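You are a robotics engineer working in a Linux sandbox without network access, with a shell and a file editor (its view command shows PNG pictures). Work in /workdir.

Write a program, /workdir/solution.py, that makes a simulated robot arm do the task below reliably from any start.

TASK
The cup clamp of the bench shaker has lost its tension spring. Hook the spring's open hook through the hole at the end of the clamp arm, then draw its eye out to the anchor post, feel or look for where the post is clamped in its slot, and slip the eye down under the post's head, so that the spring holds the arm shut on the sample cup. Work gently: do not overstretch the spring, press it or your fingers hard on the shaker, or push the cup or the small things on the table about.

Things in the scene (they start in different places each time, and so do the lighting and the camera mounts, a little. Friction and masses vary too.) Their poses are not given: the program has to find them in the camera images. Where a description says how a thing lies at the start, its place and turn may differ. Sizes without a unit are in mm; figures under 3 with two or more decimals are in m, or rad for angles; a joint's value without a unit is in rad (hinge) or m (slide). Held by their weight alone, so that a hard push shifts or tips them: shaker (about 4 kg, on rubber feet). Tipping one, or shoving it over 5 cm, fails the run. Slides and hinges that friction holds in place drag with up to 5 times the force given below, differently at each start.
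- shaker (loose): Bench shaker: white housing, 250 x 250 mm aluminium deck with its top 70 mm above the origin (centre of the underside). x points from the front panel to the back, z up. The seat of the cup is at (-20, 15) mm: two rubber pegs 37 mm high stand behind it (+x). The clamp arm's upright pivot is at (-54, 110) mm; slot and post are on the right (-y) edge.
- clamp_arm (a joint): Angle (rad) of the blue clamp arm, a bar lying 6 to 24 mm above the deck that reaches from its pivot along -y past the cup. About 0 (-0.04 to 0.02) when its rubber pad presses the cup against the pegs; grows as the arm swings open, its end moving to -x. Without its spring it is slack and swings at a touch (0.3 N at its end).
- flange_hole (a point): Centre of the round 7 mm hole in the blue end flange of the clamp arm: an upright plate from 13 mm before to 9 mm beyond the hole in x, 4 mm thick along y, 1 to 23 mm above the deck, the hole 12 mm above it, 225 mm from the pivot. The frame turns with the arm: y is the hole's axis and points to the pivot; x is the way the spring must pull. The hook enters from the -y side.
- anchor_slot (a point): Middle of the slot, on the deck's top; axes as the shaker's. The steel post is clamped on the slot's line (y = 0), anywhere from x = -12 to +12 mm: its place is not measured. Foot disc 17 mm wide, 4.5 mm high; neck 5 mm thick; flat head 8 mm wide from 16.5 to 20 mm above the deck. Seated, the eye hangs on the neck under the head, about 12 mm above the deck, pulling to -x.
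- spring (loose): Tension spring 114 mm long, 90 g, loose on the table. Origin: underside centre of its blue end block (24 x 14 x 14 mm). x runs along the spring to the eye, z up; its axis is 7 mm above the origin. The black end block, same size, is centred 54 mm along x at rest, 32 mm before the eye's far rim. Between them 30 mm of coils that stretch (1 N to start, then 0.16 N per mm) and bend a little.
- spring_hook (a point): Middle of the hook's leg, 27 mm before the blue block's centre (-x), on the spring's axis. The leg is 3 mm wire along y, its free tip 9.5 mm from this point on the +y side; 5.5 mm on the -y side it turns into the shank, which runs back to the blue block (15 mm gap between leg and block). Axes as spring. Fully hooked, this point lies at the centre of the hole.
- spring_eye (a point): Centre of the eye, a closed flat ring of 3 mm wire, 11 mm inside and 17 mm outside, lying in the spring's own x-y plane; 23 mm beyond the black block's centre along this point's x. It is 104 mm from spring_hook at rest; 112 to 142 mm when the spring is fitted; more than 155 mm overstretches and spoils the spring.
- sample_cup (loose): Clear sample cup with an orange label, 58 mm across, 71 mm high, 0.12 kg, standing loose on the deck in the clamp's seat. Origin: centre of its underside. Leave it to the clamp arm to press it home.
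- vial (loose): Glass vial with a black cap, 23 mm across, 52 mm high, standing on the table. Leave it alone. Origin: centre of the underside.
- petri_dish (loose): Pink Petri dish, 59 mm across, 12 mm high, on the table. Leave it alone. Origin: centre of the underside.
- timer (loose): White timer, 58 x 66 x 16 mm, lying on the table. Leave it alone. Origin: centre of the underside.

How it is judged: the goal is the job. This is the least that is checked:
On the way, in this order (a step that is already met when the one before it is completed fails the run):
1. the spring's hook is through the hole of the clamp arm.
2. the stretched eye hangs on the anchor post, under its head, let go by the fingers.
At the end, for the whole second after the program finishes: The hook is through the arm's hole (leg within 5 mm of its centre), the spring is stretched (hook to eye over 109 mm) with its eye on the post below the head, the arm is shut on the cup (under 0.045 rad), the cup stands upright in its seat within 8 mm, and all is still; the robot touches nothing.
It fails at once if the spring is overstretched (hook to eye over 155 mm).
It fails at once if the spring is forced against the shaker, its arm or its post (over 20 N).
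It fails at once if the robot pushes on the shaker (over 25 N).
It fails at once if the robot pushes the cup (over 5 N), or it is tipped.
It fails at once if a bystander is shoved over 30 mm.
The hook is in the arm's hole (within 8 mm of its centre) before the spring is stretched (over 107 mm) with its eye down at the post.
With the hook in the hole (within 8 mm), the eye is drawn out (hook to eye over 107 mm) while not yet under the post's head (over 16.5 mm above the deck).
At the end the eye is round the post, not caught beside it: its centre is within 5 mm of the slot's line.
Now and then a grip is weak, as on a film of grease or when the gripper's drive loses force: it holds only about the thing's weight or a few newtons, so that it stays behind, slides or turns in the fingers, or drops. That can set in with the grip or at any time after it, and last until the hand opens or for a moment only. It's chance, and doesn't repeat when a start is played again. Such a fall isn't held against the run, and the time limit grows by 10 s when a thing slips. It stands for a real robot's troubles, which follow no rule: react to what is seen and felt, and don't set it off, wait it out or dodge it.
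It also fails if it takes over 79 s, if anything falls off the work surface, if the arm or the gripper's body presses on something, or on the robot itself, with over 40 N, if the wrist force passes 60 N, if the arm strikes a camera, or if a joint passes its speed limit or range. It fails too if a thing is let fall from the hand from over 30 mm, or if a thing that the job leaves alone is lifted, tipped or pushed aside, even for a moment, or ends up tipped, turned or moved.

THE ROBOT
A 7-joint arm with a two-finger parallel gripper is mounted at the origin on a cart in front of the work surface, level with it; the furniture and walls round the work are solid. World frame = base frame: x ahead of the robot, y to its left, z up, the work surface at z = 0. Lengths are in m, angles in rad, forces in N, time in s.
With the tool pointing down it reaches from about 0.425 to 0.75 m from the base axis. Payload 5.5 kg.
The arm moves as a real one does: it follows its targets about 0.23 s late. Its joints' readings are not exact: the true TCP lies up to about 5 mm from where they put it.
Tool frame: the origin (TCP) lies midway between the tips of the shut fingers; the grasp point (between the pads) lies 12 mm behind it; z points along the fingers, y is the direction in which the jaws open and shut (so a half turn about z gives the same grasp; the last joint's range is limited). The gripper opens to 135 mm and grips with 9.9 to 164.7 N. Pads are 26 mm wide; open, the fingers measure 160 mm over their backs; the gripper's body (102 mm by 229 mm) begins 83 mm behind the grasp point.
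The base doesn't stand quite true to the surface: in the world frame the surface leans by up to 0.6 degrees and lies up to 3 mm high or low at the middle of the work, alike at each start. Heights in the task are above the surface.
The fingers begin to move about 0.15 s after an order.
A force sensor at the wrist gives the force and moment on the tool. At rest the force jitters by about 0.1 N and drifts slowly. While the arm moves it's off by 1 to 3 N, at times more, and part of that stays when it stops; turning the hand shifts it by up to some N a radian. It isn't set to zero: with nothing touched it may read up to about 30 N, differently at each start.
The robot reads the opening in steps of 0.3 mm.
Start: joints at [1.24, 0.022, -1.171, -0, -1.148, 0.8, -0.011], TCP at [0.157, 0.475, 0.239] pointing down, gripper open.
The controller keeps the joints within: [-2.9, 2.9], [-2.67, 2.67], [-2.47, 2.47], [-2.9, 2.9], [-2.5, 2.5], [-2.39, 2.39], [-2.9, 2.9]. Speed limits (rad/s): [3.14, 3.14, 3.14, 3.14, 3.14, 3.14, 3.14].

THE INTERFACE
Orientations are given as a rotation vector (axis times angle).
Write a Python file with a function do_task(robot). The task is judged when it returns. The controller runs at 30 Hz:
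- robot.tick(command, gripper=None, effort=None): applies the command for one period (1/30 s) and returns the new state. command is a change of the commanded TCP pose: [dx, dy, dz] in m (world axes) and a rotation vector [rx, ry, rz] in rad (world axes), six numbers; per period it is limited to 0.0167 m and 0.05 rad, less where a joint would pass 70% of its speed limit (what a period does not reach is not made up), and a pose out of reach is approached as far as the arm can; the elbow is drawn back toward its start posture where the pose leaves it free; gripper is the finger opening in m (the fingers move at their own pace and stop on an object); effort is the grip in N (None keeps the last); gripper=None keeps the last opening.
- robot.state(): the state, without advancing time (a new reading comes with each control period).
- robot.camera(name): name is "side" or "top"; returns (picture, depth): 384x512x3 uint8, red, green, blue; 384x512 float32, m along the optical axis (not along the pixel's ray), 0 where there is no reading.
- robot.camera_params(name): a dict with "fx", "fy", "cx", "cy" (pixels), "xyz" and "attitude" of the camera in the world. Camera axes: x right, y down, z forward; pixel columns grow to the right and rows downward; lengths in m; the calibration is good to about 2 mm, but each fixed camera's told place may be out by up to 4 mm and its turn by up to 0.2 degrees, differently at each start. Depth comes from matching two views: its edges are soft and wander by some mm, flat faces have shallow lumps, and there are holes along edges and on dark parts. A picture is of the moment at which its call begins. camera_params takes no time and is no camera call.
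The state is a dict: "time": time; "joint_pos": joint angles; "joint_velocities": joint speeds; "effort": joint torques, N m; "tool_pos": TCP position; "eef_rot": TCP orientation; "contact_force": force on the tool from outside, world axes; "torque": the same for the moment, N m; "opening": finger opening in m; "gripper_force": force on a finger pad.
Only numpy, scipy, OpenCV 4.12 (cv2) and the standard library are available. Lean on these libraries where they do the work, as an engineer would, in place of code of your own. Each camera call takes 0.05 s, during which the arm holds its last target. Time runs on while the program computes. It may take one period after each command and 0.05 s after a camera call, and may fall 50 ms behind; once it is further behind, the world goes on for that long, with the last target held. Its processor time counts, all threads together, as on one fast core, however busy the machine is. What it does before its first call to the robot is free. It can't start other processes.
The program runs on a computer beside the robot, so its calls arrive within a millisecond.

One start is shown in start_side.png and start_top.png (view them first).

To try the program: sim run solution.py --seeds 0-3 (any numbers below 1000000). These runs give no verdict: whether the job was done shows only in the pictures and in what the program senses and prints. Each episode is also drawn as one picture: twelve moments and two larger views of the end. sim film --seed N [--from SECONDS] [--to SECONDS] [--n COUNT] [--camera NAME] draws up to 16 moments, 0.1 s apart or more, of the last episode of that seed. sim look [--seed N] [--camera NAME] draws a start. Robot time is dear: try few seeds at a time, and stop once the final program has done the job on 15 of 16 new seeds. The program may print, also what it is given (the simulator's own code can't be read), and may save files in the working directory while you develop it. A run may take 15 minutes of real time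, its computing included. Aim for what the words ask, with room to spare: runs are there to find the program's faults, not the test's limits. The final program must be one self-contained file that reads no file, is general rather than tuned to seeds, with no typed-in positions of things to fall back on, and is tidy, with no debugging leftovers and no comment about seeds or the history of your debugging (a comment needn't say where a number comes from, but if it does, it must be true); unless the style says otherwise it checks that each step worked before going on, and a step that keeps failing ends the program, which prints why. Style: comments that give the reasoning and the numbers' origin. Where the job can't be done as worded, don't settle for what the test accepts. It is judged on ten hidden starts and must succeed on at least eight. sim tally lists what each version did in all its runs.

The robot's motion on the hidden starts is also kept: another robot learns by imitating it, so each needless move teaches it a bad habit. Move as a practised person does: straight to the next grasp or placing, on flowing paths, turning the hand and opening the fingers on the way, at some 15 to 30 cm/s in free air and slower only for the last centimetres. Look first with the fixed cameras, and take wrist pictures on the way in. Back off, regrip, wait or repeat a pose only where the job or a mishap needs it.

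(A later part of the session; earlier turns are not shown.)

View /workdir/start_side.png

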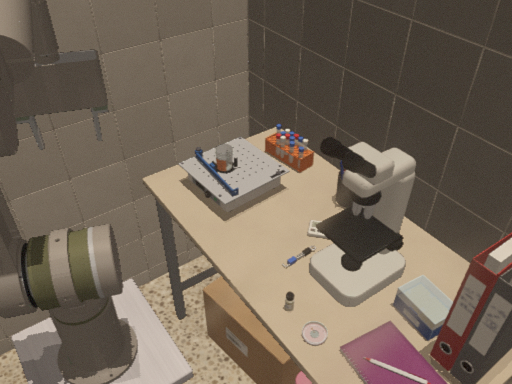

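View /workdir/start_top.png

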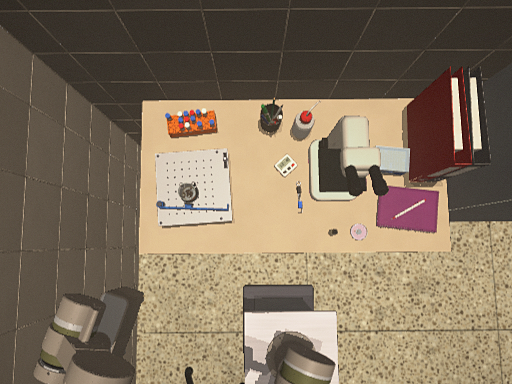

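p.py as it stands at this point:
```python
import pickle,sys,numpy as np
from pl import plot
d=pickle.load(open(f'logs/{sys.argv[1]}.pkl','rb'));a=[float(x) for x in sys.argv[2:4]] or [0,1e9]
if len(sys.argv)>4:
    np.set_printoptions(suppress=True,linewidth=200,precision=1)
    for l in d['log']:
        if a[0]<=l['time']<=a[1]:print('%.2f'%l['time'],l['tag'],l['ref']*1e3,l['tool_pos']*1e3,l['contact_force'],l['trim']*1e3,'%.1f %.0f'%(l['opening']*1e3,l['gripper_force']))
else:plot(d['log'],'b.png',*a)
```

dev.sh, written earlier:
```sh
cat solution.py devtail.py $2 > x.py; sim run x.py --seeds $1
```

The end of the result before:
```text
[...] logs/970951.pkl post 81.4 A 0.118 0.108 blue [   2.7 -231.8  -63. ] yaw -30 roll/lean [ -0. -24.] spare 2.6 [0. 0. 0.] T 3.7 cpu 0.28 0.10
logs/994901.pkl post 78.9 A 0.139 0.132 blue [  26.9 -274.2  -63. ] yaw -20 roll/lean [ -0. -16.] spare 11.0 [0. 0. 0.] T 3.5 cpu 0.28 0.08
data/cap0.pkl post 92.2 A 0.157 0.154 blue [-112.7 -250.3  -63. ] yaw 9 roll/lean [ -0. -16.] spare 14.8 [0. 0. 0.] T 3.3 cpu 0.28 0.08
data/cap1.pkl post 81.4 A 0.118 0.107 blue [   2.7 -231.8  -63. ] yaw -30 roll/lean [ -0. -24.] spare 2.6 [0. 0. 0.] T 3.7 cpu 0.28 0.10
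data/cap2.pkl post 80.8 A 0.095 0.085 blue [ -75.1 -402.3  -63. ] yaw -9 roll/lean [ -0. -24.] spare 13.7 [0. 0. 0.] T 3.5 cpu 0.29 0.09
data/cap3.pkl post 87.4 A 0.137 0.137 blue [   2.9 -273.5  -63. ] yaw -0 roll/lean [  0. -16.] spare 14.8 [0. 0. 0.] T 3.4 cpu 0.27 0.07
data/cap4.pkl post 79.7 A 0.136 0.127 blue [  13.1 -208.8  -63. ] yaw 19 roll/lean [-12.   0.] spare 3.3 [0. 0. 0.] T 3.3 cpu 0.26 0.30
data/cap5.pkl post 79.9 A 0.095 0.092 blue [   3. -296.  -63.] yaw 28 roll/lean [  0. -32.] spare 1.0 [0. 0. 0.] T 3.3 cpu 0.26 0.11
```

```bash
cd /workdir; sh dev.sh 103,116,153,161,4 2>&1 | cut -c1-200
```

```text
seed 103: ran (63.98 s, 0.74 s of it while the program computed)
  peaks (forces smoothed over 0.04 s; joint_speed as a share of its limit): {'wrist_N': 18.15, 'joint_speed': 0.23}
  printed:
      log 573169
      post 73.6
      angle 0.157 [ -89.2 -112.2   12. ]
      spring [   1.5 -153.6  -63. ] [  52.3 -171.9  -63. ] yaw -20
      roll/lean [  8. -24.] spare -0.9 aside [ -4.4 -12.2   0. ]
          lat -0.3/2.3 -0.7/0.6 Fmax [ 5.7 10.8  6.8]
      t=4.7 feel [ 0.3  0.9 -0. ] [   1.8 -163.1  -38.7] now [   2.  -163.1  -38.9] err [0. 0. 0.]
          lat 0.0/-0.3 0.1/-0.6 0.2/-0.1 0.4/0.7 Fmax [1.3 4.  3.2]
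      t=6.5 feel [ 0.   0.1 -1. ] [   8.5 -164.5  -57.2] now [   8.7 -164.4  -57.6] err [0. 0. 0.]
    Attempt 1, at 7.0 s: the fingers did not close on the spring's block.
      angle 0.157 [ -89.1 -112.2   12. ]
      spring [   0.9 -155.7  -63. ] [  52.2 -172.7  -63. ] yaw -18
      roll/lean [  8. -24.] spare 1.3 aside [ -3.4 -10.2   0. ]
          lat -0.6/2.3 -0.6/0.9 -0.3/0.4 -0.1/0.2 Fmax [3.5 7.5 4.8]
      t=17.0 feel [ 0.3  0.9 -0. ] [   2.9 -162.7  -39. ] now [   3.1 -162.7  -38.9] err [0.  0.  3.6]
          lat 0.0/0.0 0.1/-0.3 0.2/-0.6 0.1/-0.8 0.1/-0.5 0.3/0.3 Fmax [1.7 5.1 3.8]
      t=19.2 feel [ 0.   0.1 -1. ] [   9.1 -163.7  -60.4] now [   9.3 -163.7  -60.8] err [0.  0.  3.6]
    Attempt 2, at 19.7 s: the fingers did not close on the spring's block.
      angle 0.164 [ -90.7 -112.    12. ]
      spring [   0.8 -154.4  -63. ] [  52.1 -171.2  -63. ] yaw -18
      roll/lean [  8. -24.] spare 0.2 aside [ -3.7 -11.2   0. ]
          lat -0.7/2.3 -0.8/0.8 -0.5/-0.1 Fmax [2.3 4.7 4.1]
      t=29.5 feel [ 0.3  1.  -0. ] [   2.4 -161.2  -39.2] now [   2.5 -161.2  -39.5] err [0. 0. 4.]
          lat 0.1/0.0 0.2/-0.3 0.1/-0.6 0.1/-0.9 0.2/0.0 0.4/0.6 Fmax [1.1 4.  3.6]
      t=31.7 feel [ 0.   0.1 -1. ] [   9.  -162.1  -60.5] now [   9.3 -162.1  -60.8] err [0. 0. 4.]
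    Attempt 3, at 32.2 s: the fingers did not close on the spring's block.
      angle 0.169 [ -91.8 -111.8   12. ]
      spring [   1.9 -153.1  -63. ] [  53.1 -170.4  -63. ] yaw -19
      roll/lean [  8. -24.] spare -1.1 aside [ -4.2 -12.4   0. ]
          lat -0.7/2.3 -0.9/0.7 -0.9/-0.4 Fmax [2.7 4.8 4.4]
      t=42.1 feel [ 0.3  0.9 -0. ] [   3.1 -160.3  -39.7] now [   3.2 -160.4  -40. ] err [0.  0.  4.3]
          lat 0.3/0.2 0.2/-0.2 0.2/-0.5 0.2/-0.8 0.2/0.1 0.5/0.7 Fmax [1.2 4.4 3.2]
      t=44.3 feel [ 0.   0.1 -1. ] [  10.1 -161.3  -60.4] now [  10.2 -161.2  -60.9] err [0.  0.  4.3]
    Attempt 4, at 44.8 s: the fingers did not close on the spring's block.
      angle 0.173 [ -92.8 -111.6   12. ]
      spring [   2.1 -151.7  -63. ] [  52.8 -170.2  -63. ] yaw -20
      roll/lean [  8. -24.] spare -2.1 aside [ -4.8 -13.2   0. ]
          lat -0.6/2.2 -1.0/0.5 -1.1/-0.7 Fmax [2.7 4.5 4.2]
      t=54.7 feel [ 0.3  0.9 -0. ] [   2.4 -159.8  -40.1] now [   2.7 -159.8  -40.3] err [0.  0.  4.6]
          lat 0.7/0.2 0.4/-0.1 0.3/-0.3 0.2/-0.7 0.3/-0.0 0.4/0.8 Fmax [1.3 4.5 3.5]
      t=56.9 feel [ 0.   0.1 -1. ] [   9.7 -160.9  -60.7] now [   9.9 -160.8  -61.1] err [0.  0.  4.6]
    Attempt 5, at 57.4 s: the fingers did not close on the spring's block.
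    Giving up: there is no time for another attempt.
seed 116: ran (22.87 s, 0.23 s of it while the program computed)
  peaks (forces smoothed over 0.04 s; joint_speed as a share of its limit): {'wrist_N': 18.33, 'joint_speed': 0.22}
  printed:
      log 065482
      post 84.9
      angle 0.132 [ -83.7 -113.    12. ]
      spring [ -61.6 -145.5  -63. ] [ -12.7 -168.4  -63. ] yaw -25
      roll/lean [12. -8.] spare -0.0 aside [ -5.1 -10.9   0. ]
          lat -0.1/2.1 -0.7/0.4 -1.8/-1.0 Fmax [0.7 1.6 1.1]
      t=4.6 feel [ 0.4  0.9 -0. ] None now [ -62.7 -150.8  -42. ] err [0. 0. 0.]
          lat 1.4/0.2 0.8/0.1 0.8/0.0 0.8/-0.1 0.9/-0.2 0.9/-0.3 1.1/-0.4 Fmax [ 3.4  9.3 11.1]
      t=6.9 feel [ 0.1  0.2 -1. ] [ -55.2 -148.3  -62.2] now [ -55.1 -148.3  -62.5] err [0. 0. 0.]
          lat -1.3/-0.1 0.1/-0.3 0.4/-0.2 0.4/-0.1 0.2/-0.1 0.2/-0.0 0.1/-0.0 0.0/-0.0 0.0/-0.1 -0.0/-0.0 Fmax [0.7 6.9 1.1]
      t=10.7 feel [0.1 1.  0. ] [ -83.3 -109.5   11.9] now [ -83.2 -109.4   11.9] err [0.  0.  0.1]
          lat -0.0/0.6 0.0/0.6 0.1/0.6 0.2/0.5 Fmax [3.6 0.9 2.2]
      t=12.7 feel [1. 0. 0.] [ -48.7 -113.2   12.5] now [ -48.  -113.2   12.4] err [0.  0.  0.1]
          lat -0.2/0.5 -0.0/1.0 0.3/0.4 Fmax [7.8 1.7 2.9]
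      t=16.7 feel [1. 0. 0.] [  72.2 -114.8   18.8] now [  72.5 -114.7   18.4] err [0.2 1.5 0.1]
          lat -0.1/-0.3 0.3/-0.2 -0.1/-0.4 0.1/-0.3 0.1/-0.3 Fmax [0.9 0.6 1.2]
      t=19.6 feel [-0. -0. -1.] None now [  84.9 -115.4   13.2] err [0.2 1.5 0.1]
      angle -0.029 [ -47.5 -114.9   12. ]
    The spring is fitted.
seed 153: ran (26.56 s, 0.31 s of it while the program computed)
  peaks (forces smoothed over 0.04 s; joint_speed as a share of its limit): {'wrist_N': 16.64, 'joint_speed': 0.38}
  printed:
      log 858811
      post 93.4
      angle 0.121 [ -81.1 -113.4   12. ]
      spring [ -56.5 -337.2  -63. ] [  -2.5 -338.1  -63. ] yaw -1
      roll/lean [ -4. -24.] spare -1.5 aside [ 0.2 13.5  0. ]
          lat -0.6/2.3 -0.0/0.9 0.1/0.4 0.2/0.0 0.3/-0.1 Fmax [1.1 0.6 1. ]
      t=5.0 feel [-0. -1. -0.] None now [ -51.8 -335.1  -41. ] err [0. 0. 0.]
          lat -0.3/0.2 0.0/0.2 0.2/0.8 Fmax [ 4.6  2.9 10.4]
      t=6.6 feel [-0.  -0.1 -1. ] [ -46.2 -336.3  -57.7] now [ -46.1 -336.5  -57.9] err [0. 0. 0.]
          lat -0.5/1.1 -0.1/0.6 -0.0/0.4 0.0/0.4 0.0/0.3 0.1/0.3 0.1/0.3 0.1/0.3 -0.1/0.1 Fmax [1.3 5.4 1. ]
      t=10.7 feel [0.1 1.  0. ] [ -81.3 -114.7   12.2] now [ -81.3 -114.5   12.1] err [0. 0. 5.]
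          lat -0.1/0.2 0.1/0.2 0.4/0.3 0.6/0.4 Fmax [4.3 1.1 0.8]
      t=12.6 feel [1. 0. 0.] [ -48.7 -117.6   12.3] now [ -47.7 -117.6   12.2] err [0. 0. 5.]
          lat -0.8/0.7 -0.2/-0.1 0.2/-0.4 Fmax [8.2 4.2 4.3]
      t=16.8 feel [1. 0. 0.] [  80.9 -114.8   18. ] now [  81.2 -114.7   17.8] err [-0.4 -3.3  5. ]
          lat -0.2/0.2 -0.1/0.1 0.3/0.2 0.0/0.2 0.0/0.2 Fmax [5.1 7.8 7.2]
      t=19.9 feel [-0. -0. -1.] [  93.4 -114.8   19.7] now [  93.4 -114.8   19.6] err [-0.4 -3.3  5. ]
          lat -0.1/-0.2 -0.2/-0.0 -1.5/-0.2 -1.6/-0.3 -0.4/-0.1 -0.1/0.0 -0.0/0.0 Fmax [0.9 1.2 1.7]
      t=23.3 feel [-0. -0. -1.] None now [  92.4 -113.2   13.2] err [-0.4 -3.3  5. ]
      angle -0.034 [ -46.4 -114.9   12. ]
    The spring is fitted.
seed 161: stopped at 6.03 s: the force at the wrist passed 60 N (6.03 s, 0.21 s of it while the program computed)
  peaks (forces smoothed over 0.04 s; joint_speed as a share of its limit): {'wrist_N': 66.07, 'joint_speed': 0.18}
  printed:
      log 941680
      post 75.1
      angle 0.136 [ -84.6 -112.9   12. ]
      spring [ -20.4 -144.8  -63. ] [  32. -132.  -63.] yaw 14
      roll/lean [ 4. -8.] spare -5.8 aside [  4.2 -17.3   0. ]
          lat 0.0/2.1 0.2/0.8 0.0/0.0 0.1/-0.4 Fmax [ 0.9 16.6  6.2]
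      t=4.5 feel [-0.2  1.  -0. ] [ -14.5 -151.8  -43.7] now [ -14.5 -151.4  -43.7] err [0. 0. 0.]
          lat 0.1/0.2 Fmax [3.7 3.9 7.5]
      t=5.6 feel [-0.   0.1 -1. ] [ -12.3 -152.7  -57.2] now [ -12.2 -152.6  -57.4] err [0. 0. 0.]
seed 4: ran (21.82 s, 0.23 s of it while the program computed)
  peaks (forces smoothed over 0.04 s; joint_speed as a share of its limit): {'wrist_N': 21.27, 'joint_speed': 0.17}
  printed:
      log 147450
      post 79.7
      angle 0.136 [ -84.6 -112.9   12. ]
      spring [  13.1 -208.8  -63. ] [  64.  -190.8  -63. ] yaw 19
      roll/lean [-12.   0.] spare 3.3 aside [0. 0. 0.]
          lat 0.2/0.2 0.2/0.2 0.2/0.2 0.2/0.2 0.2/0.2 0.1/0.1 Fmax [ 3.3  1.8 10.7]
      t=5.0 feel [ 0.1 -0.2 -1. ] [  17.  -207.2  -63.4] now [  17.  -207.2  -63.5] err [0. 0. 0.]
          lat 0.7/2.3 -1.2/2.2 -2.0/-0.4 0.1/-0.6 1.9/-0.0 0.7/0.3 0.3/0.3 -0.1/0.2 0.2/0.4 0.2/0.4 Fmax [ 1.8 12.   3.7]
      t=9.2 feel [0.1 1.  0. ] [ -84.  -109.    12.4] now [ -84.9 -108.5   12.3] err [0.  0.  0.7]
          lat 0.2/0.2 0.4/0.3 0.6/1.0 Fmax [ 4.3  1.4 14.9]
      t=10.8 feel [1. 0. 0.] [ -52.8 -112.4   12.4] now [ -52.2 -112.3   13.1] err [0.  0.  0.7]
          lat -0.4/0.4 0.1/0.8 0.9/0.3 Fmax [8.  3.9 3.4]
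      t=14.8 feel [1. 0. 0.] [  66.9 -114.1   18.6] now [  67.2 -114.    18.3] err [0.3 2.  0.7]
          lat 0.1/-0.8 0.9/-0.6 0.0/-0.9 0.1/-0.8 0.1/-0.8 Fmax [0.9 0.8 1.1]
      t=18.6 feel [-0. -0. -1.] None now [  79.7 -115.9   13.1] err [0.3 2.  0.7]
      angle -0.038 [ -45.5 -114.8   12. ]
    The spring is fitted.
seed 4 drawn, picture: /workdir/pics/film_39_4.png
seed 103 drawn, picture: /workdir/pics/film_39_103.png
seed 116 drawn, picture: /workdir/pics/film_39_116.png
seed 153 drawn, picture: /workdir/pics/film_39_153.png
seed 161 drawn, picture: /workdir/pics/film_39_161.png
5 run
```

```bash
cd /workdir; python3 p.py 573169 4.6 7.1 t | awk 'NR%2==0'; echo; python3 p.py 941680 4.3 6.1 t| awk 'NR%2==0'; echo; python3 p.py 147450 10.3 11.6 t| awk 'NR%2==0'; python3 -c "
import pickle,numpy as np
d=pickle.load(open('logs/147450.pkl','rb'))
F=np.array([l['contact_force'] for l in d['log']]);n=np.linalg.norm(F-F[0],axis=1);print([(round(l['time'],1),l['tag'],round(x)) for l,x in zip(d['log'],n) if x>13])"
```

```text
4.65 feel [   1.7 -165.7  -39.2] [   2.  -163.1  -38.9] [-3.6 -8.1 10.4] [ 0. -0. -0.] 32.0 4
4.72 move [   1.8 -165.7  -39.5] [   2.1 -163.1  -38.9] [-3.4 -8.6 10. ] [ 0.2 -0.  -0.1] 32.0 4
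4.78 move [   2.1 -165.7  -40.1] [   2.1 -163.1  -38.9] [-3.5 -8.6 10.5] [ 0.2 -0.3 -0.2] 32.0 4
4.85 move [   2.6 -165.7  -41.2] [   2.1 -163.1  -38.9] [-4.2 -8.2 10. ] [ 0.1 -0.8 -0.2] 32.0 4
4.92 move [   3.3 -165.8  -42.6] [   2.5 -163.1  -39. ] [-4.  -7.9  9.8] [-0.1 -1.2 -0.3] 32.0 4
4.98 move [   4.1 -165.8  -44.3] [   2.9 -163.2  -39.5] [-2.3 -7.  10. ] [-0.2 -1.6 -0.4] 32.0 3
5.05 move [   4.9 -165.8  -46.1] [   3.5 -163.3  -40.2] [-2.3 -5.9  9.3] [-0.4 -1.9 -0.5] 32.0 3
5.12 move [   5.8 -165.9  -47.9] [   4.4 -163.5  -41.4] [-0.9 -5.   8.4] [-0.6 -2.2 -0.7] 32.0 2
5.18 move [   6.5 -165.9  -49.5] [   4.8 -164.   -43.2] [ 1.1 -0.7  6.6] [-0.7 -2.4 -0.7] 32.0 0
5.25 move [   7.1 -165.9  -50.7] [   4.7 -164.9  -45.4] [ 1.2 -0.3  5.4] [ 0. -0. -0.] 32.0 0
5.32 move [   7.5 -165.9  -51.6] [   5.2 -165.6  -47.3] [ 0.5 -0.6  5.8] [ 0. -0. -0.] 32.0 0
5.38 feel [   7.7 -165.9  -52.1] [   5.9 -165.8  -48.6] [ 0.2 -0.2  5.7] [ 0. -0. -0.] 32.0 0
5.45 feel [   7.7 -165.8  -52.7] [   6.6 -165.9  -49.6] [ 0.8 -0.2  5.7] [ 0. -0. -0.] 32.0 0
5.52 feel [   7.7 -165.8  -53.2] [   7.1 -166.   -50.4] [ 1.1 -0.6  5.7] [ 0. -0. -0.] 32.0 0
5.58 feel [   7.7 -165.7  -53.7] [   7.4 -166.1  -51.1] [ 0.8 -0.7  5.6] [ 0. -0. -0.] 32.0 0
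5.65 feel [   7.8 -165.6  -54.3] [   7.6 -166.2  -51.8] [ 0.8 -0.5  5.2] [ 0. -0. -0.] 32.0 0
5.72 feel [   7.8 -165.6  -54.8] [   7.7 -166.2  -52.4] [0.5 0.  6.1] [ 0. -0. -0.] 32.0 0
5.78 feel [   7.8 -165.5  -55.3] [   7.8 -166.2  -52.9] [ 0.2 -0.1  5.6] [ 0. -0. -0.] 32.0 0
5.85 feel [   7.8 -165.4  -55.8] [   7.9 -166.2  -53.5] [ 0.1 -0.2  6. ] [ 0. -0. -0.] 32.0 0
5.92 feel [   7.9 -165.4  -56.4] [   7.9 -166.3  -54. ] [ 0.3 -0.2  6. ] [ 0.  0. -0.] 32.0 0
5.98 feel [   7.9 -165.3  -56.9] [   7.9 -166.4  -54.6] [ 0.6 -0.5  5.9] [ 0.  0. -0.] 32.0 0
6.05 feel [   7.9 -165.2  -57.4] [   8.  -166.   -55.1] [ 0.5 -0.4  6. ] [ 0.  0. -0.] 32.0 0
6.12 feel [   7.9 -165.1  -58. ] [   8.1 -165.5  -55.6] [ 0.6 -0.5  5.9] [-0.  0. -0.] 32.0 0
6.18 feel [   8.  -165.1  -58.5] [   8.1 -165.1  -56.1] [ 0.4 -0.6  5.6] [-0.  0. -0.] 32.0 0
6.25 feel [   8. -165.  -59.] [   8.2 -164.7  -56.7] [ 0.4 -1.1  6.4] [-0.  0. -0.] 32.0 0
6.32 feel [   8.  -164.9  -59.5] [   8.3 -164.5  -57.1] [-0.1 -3.   7.8] [-0.  0. -0.] 32.0 1
6.38 feel [   7.9 -165.2  -57.3] [   8.6 -164.5  -57.4] [-0.2 -4.3  8.6] [-0. -0. -0.] 32.0 2
6.45 feel [   7.9 -165.2  -57.3] [   8.7 -164.4  -57.6] [-0.6 -4.5  8.9] [-0. -0. -0.] 32.0 2
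6.52 pick_up [   7.9 -165.2  -60.9] [   8.6 -164.4  -61.3] [-0.5 -4.5  9.1] [-0.2 -0.1 -0.4] 32.0 2
6.58 grip [   7.9 -165.2  -60.9] [   8.7 -164.4  -61.3] [-0.5 -4.6  9. ] [-0.3 -0.3 -0.5] 32.0 2
6.65 grip [   7.9 -165.2  -60.9] [   8.6 -164.4  -61.3] [-0.5 -4.4  9.1] [-0.4 -0.4 -0.4] 32.0 2
6.72 grip [   7.9 -165.2  -60.9] [   8.6 -164.3  -61.3] [ 1.4 -0.2  6.2] [-0.5 -0.5 -0.3] 31.2 0
6.78 grip [   7.9 -165.2  -60.9] [   8.6 -164.4  -61.3] [ 0.  -0.7  5.7] [-0. -0. -0.] 22.4 0
6.85 grip [   7.9 -165.2  -60.9] [   8.7 -164.4  -61.2] [ 0.8 -0.4  6. ] [-0. -0. -0.] 12.4 60
6.92 grip [   7.9 -165.2  -60.9] [   8.7 -164.4  -61.2] [ 0.6 -0.8  6.5] [-0. -0. -0.] 12.2 60
6.98 release [   7.9 -165.2  -60.9] [   8.7 -164.4  -61.2] [ 0.2 -1.   6.9] [-0. -0. -0.] 11.9 60
7.05 release [   7.9 -165.2  -60.9] [   8.7 -164.5  -61.2] [0.9 0.7 6.4] [-0. -0. -0.] 11.9 60

4.34 feel [ -14.9 -150.5  -43.4] [ -14.4 -152.6  -43.6] [-0.8  0.6  0.3] [-0.  -0.  -0.1] 32.0 0
4.41 feel [ -15.1 -149.6  -43.4] [ -14.5 -151.8  -43.7] [-0.8 -8.6  3. ] [-0. -0. -0.] 32.0 4
4.47 feel [ -14.  -154.2  -43.4] [ -14.5 -151.4  -43.8] [ -0.8 -15.9   5.7] [-0. -0. -0.] 31.8 8
4.54 move [ -13.9 -154.2  -43.5] [ -14.5 -151.4  -43.8] [ -1.6 -14.8   5.5] [-0.   0.1  0. ] 31.8 7
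4.61 move [ -13.9 -154.2  -44. ] [ -14.5 -151.4  -43.8] [ -2.1 -14.7   5.5] [-0.1  0.1  0.1] 31.8 7
4.67 move [ -13.8 -154.1  -44.9] [ -14.5 -151.4  -43.8] [ -2.7 -14.9   5.5] [-0.  -0.3  0.2] 31.8 7
4.74 move [ -13.6 -153.9  -46.2] [ -14.4 -151.4  -43.8] [ -3.6 -15.1   5.4] [ 0.1 -0.9  0.2] 31.8 8
4.81 move [ -13.4 -153.7  -48. ] [ -14.4 -151.4  -43.9] [ -4.1 -15.2  10.1] [ 0.2 -1.3  0.2] 31.8 8
4.88 move [ -13.2 -153.5  -49.9] [ -14.3 -151.4  -44.2] [ -4.7 -15.1  11.1] [ 0.2 -1.7  0. ] 31.8 7
4.94 move [ -12.9 -153.4  -51.9] [ -14.1 -151.5  -44.6] [ -3.8 -13.9  10.4] [ 0.3 -2.  -0.2] 31.8 7
5.01 move [ -12.7 -153.2  -53.8] [ -13.8 -151.4  -45.8] [ -4.2 -11.8   8.2] [ 0.3 -2.4 -0.6] 31.8 6
5.08 move [ -12.5 -153.   -55.4] [ -13.2 -151.4  -47.6] [ -3.5 -10.1   7.2] [ 0.3 -2.7 -0.9] 32.0 5
5.14 move [ -12.4 -152.9  -56.5] [ -12.8 -151.4  -49.5] [-2.1 -6.8  5.8] [ 0.2 -3.  -1.1] 32.0 4
5.21 move [ -12.3 -152.8  -57.2] [ -12.5 -151.4  -51.5] [-0.9 -4.3  3.7] [ 0.2 -3.2 -1.3] 32.0 2
5.28 feel [ -12.3 -152.8  -57.8] [ -12.3 -151.4  -53.2] [-0.7 -3.   2.5] [ 0.1 -3.4 -1.5] 32.0 1
5.34 feel [ -12.3 -152.7  -58.3] [ -12.4 -151.8  -55. ] [-0.6  0.2  0.2] [-0. -0. -0.] 32.0 0
5.41 feel [ -12.3 -152.7  -58.8] [ -12.5 -152.6  -56.5] [-1.1  0.6  1.4] [-0. -0. -0.] 32.0 1
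5.47 feel [ -12.3 -152.7  -59.4] [ -12.3 -152.6  -57. ] [-3.1  2.   6.6] [-0. -0. -0.] 32.0 3
5.54 feel [ -12.3 -152.9  -56.2] [ -12.2 -152.6  -57.3] [-4.3  2.3  9.2] [-0. -0. -0.] 32.0 4
5.61 feel [ -12.3 -152.9  -56.2] [ -12.2 -152.6  -57.4] [-4.4  2.2  8.9] [-0. -0. -0.] 32.0 4
5.67 pick_up [ -12.3 -152.9  -65.2] [ -12.2 -152.6  -66.4] [-4.5  2.4  8.9] [-0.  -0.1 -0.5] 32.0 4
5.74 grip [ -12.3 -152.9  -65.2] [ -12.2 -152.6  -66.4] [-4.2  2.2  8.9] [-0.  -0.2 -0.5] 32.0 4
5.81 grip [ -12.3 -152.9  -65.2] [ -12.2 -152.6  -66.4] [-4.1  2.5  8.6] [-0.1 -0.2 -0.2] 32.0 4
5.88 grip [ -12.3 -152.9  -65.2] [ -12.2 -152.6  -66.4] [-6.4  6.6 10.9] [-0.1 -0.3  0. ] 31.2 5
5.94 grip [ -12.3 -152.9  -65.2] [ -12.2 -152.5  -66.3] [-8.8  9.5 18.8] [-0.1 -0.3  0.2] 22.6 10
6.01 grip [ -12.3 -152.9  -65.2] [ -11.7 -152.8  -65.7] [-19.5 -12.8  88.6] [-0.2 -0.3  0.2] 10.4 46

10.33 feel [ -55.5 -112.9   12. ] [ -59.  -112.8   12.2] [-6.9 -0.4 -3.1] [-0.1 -0.1 -0.2] 14.0 58
10.40 feel [ -54.5 -112.9   12. ] [ -58.  -112.8   12.2] [-6.6  0.4 -3. ] [-0.1 -0.1 -0.2] 14.0 58
10.47 feel [ -53.5 -112.9   12. ] [ -56.8 -112.8   12.2] [-6.4 -0.2 -2.8] [-0.1 -0.1 -0.2] 14.0 58
10.53 feel [ -52.5 -112.9   12. ] [ -55.8 -112.7   12.2] [-6.6 -1.  -2.7] [-0.1 -0.1 -0.2] 14.0 58
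10.60 feel [ -51.5 -112.9   12. ] [ -55.2 -112.5   12.2] [-6.8 -1.1 -2.9] [-0.1 -0.1 -0.2] 14.0 58
10.67 feel [ -50.5 -112.9   12. ] [ -54.1 -112.5   12.2] [-6.8 -1.1 -2.6] [-0.1 -0.1 -0.2] 14.0 58
10.73 feel [ -49.5 -112.9   12. ] [ -52.8 -112.4   12.4] [-10.1  -0.8  12.1] [-0.1 -0.1 -0.2] 13.2 60
10.80 feel [ -55.8 -112.9   12. ] [ -52.1 -112.3   13.1] [-10.2  -0.3   7.1] [-0.1 -0.1 -0.2] 13.0 60
10.87 move [ -56.1 -114.9   11.9] [ -52.4 -114.3   13.1] [-10.8  -0.    7.2] [ 0.1 -0.2 -0.4] 13.0 60
10.93 move [ -56.1 -114.9   11.6] [ -52.4 -114.4   13.1] [-10.4   0.1   7.1] [ 0.3 -0.3 -0.7] 13.0 60
11.00 move [ -56.1 -114.9   10.9] [ -52.4 -114.3   13.1] [-10.3  -0.2   6.9] [-0.3 -0.4 -0.9] 13.0 60
11.07 move [ -56.1 -114.9   10.6] [ -52.4 -114.3   13.1] [-10.4  -0.    7.2] [-1.1 -0.5 -1. ] 13.0 60
11.13 hook_in [ -56.1 -114.9   10.5] [ -52.6 -114.4   12.8] [-7.9  1.7 13.8] [-1.6 -0.6 -1.2] 13.0 60
11.20 hook_in [ -56.1 -114.9   10.5] [ -52.9 -114.4   12.7] [-4.3  3.8 13.1] [-2.  -0.6 -1.5] 13.0 60
11.27 release [ -25.1 -114.9    8.7] [ -22.4 -114.6   10.8] [-3.5  5.4 13.8] [-0.1 -0.1 -0.2] 13.0 60
11.33 release [ -25.1 -114.9    8.7] [ -22.5 -114.6   10.8] [-4.1  4.8 13.1] [-0.1 -0.1 -0.2] 13.0 60
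11.40 release [ -25.1 -114.9    8.7] [ -23.  -114.9   10.3] [-6.4  0.9 -2. ] [-0.1 -0.1 -0.2] 17.5 0
11.47 release [ -25.1 -114.9    8.7] [ -23.6 -115.1    9.7] [-5.  -0.5 -1.4] [-0.1 -0.1 -0.2] 27.2 0
11.53 move [ -24.6 -114.9    9.2] [ -23.7 -115.     8.8] [-5.5  0.4 -2.2] [-0.1 -0.1 -0.2] 30.7 0
11.60 move [ -23.2 -114.9   10.2] [ -23.5 -115.1    8.4] [-5.5 -0.3 -2.3] [-0.1 -0.1 -0.2] 31.8 0
[(10.7, 'feel', 15), (11.1, 'hook_in', 16), (11.2, 'hook_in', 17), (11.2, 'hook_in', 16), (11.2, 'release', 16), (11.3, 'release', 17), (11.3, 'release', 16), (11.3, 'release', 16), (19.0, 'hang_eye', 18), (19.0, 'release', 21), (19.1, 'release', 21), (19.1, 'release', 22), (19.1, 'release', 21)]
```

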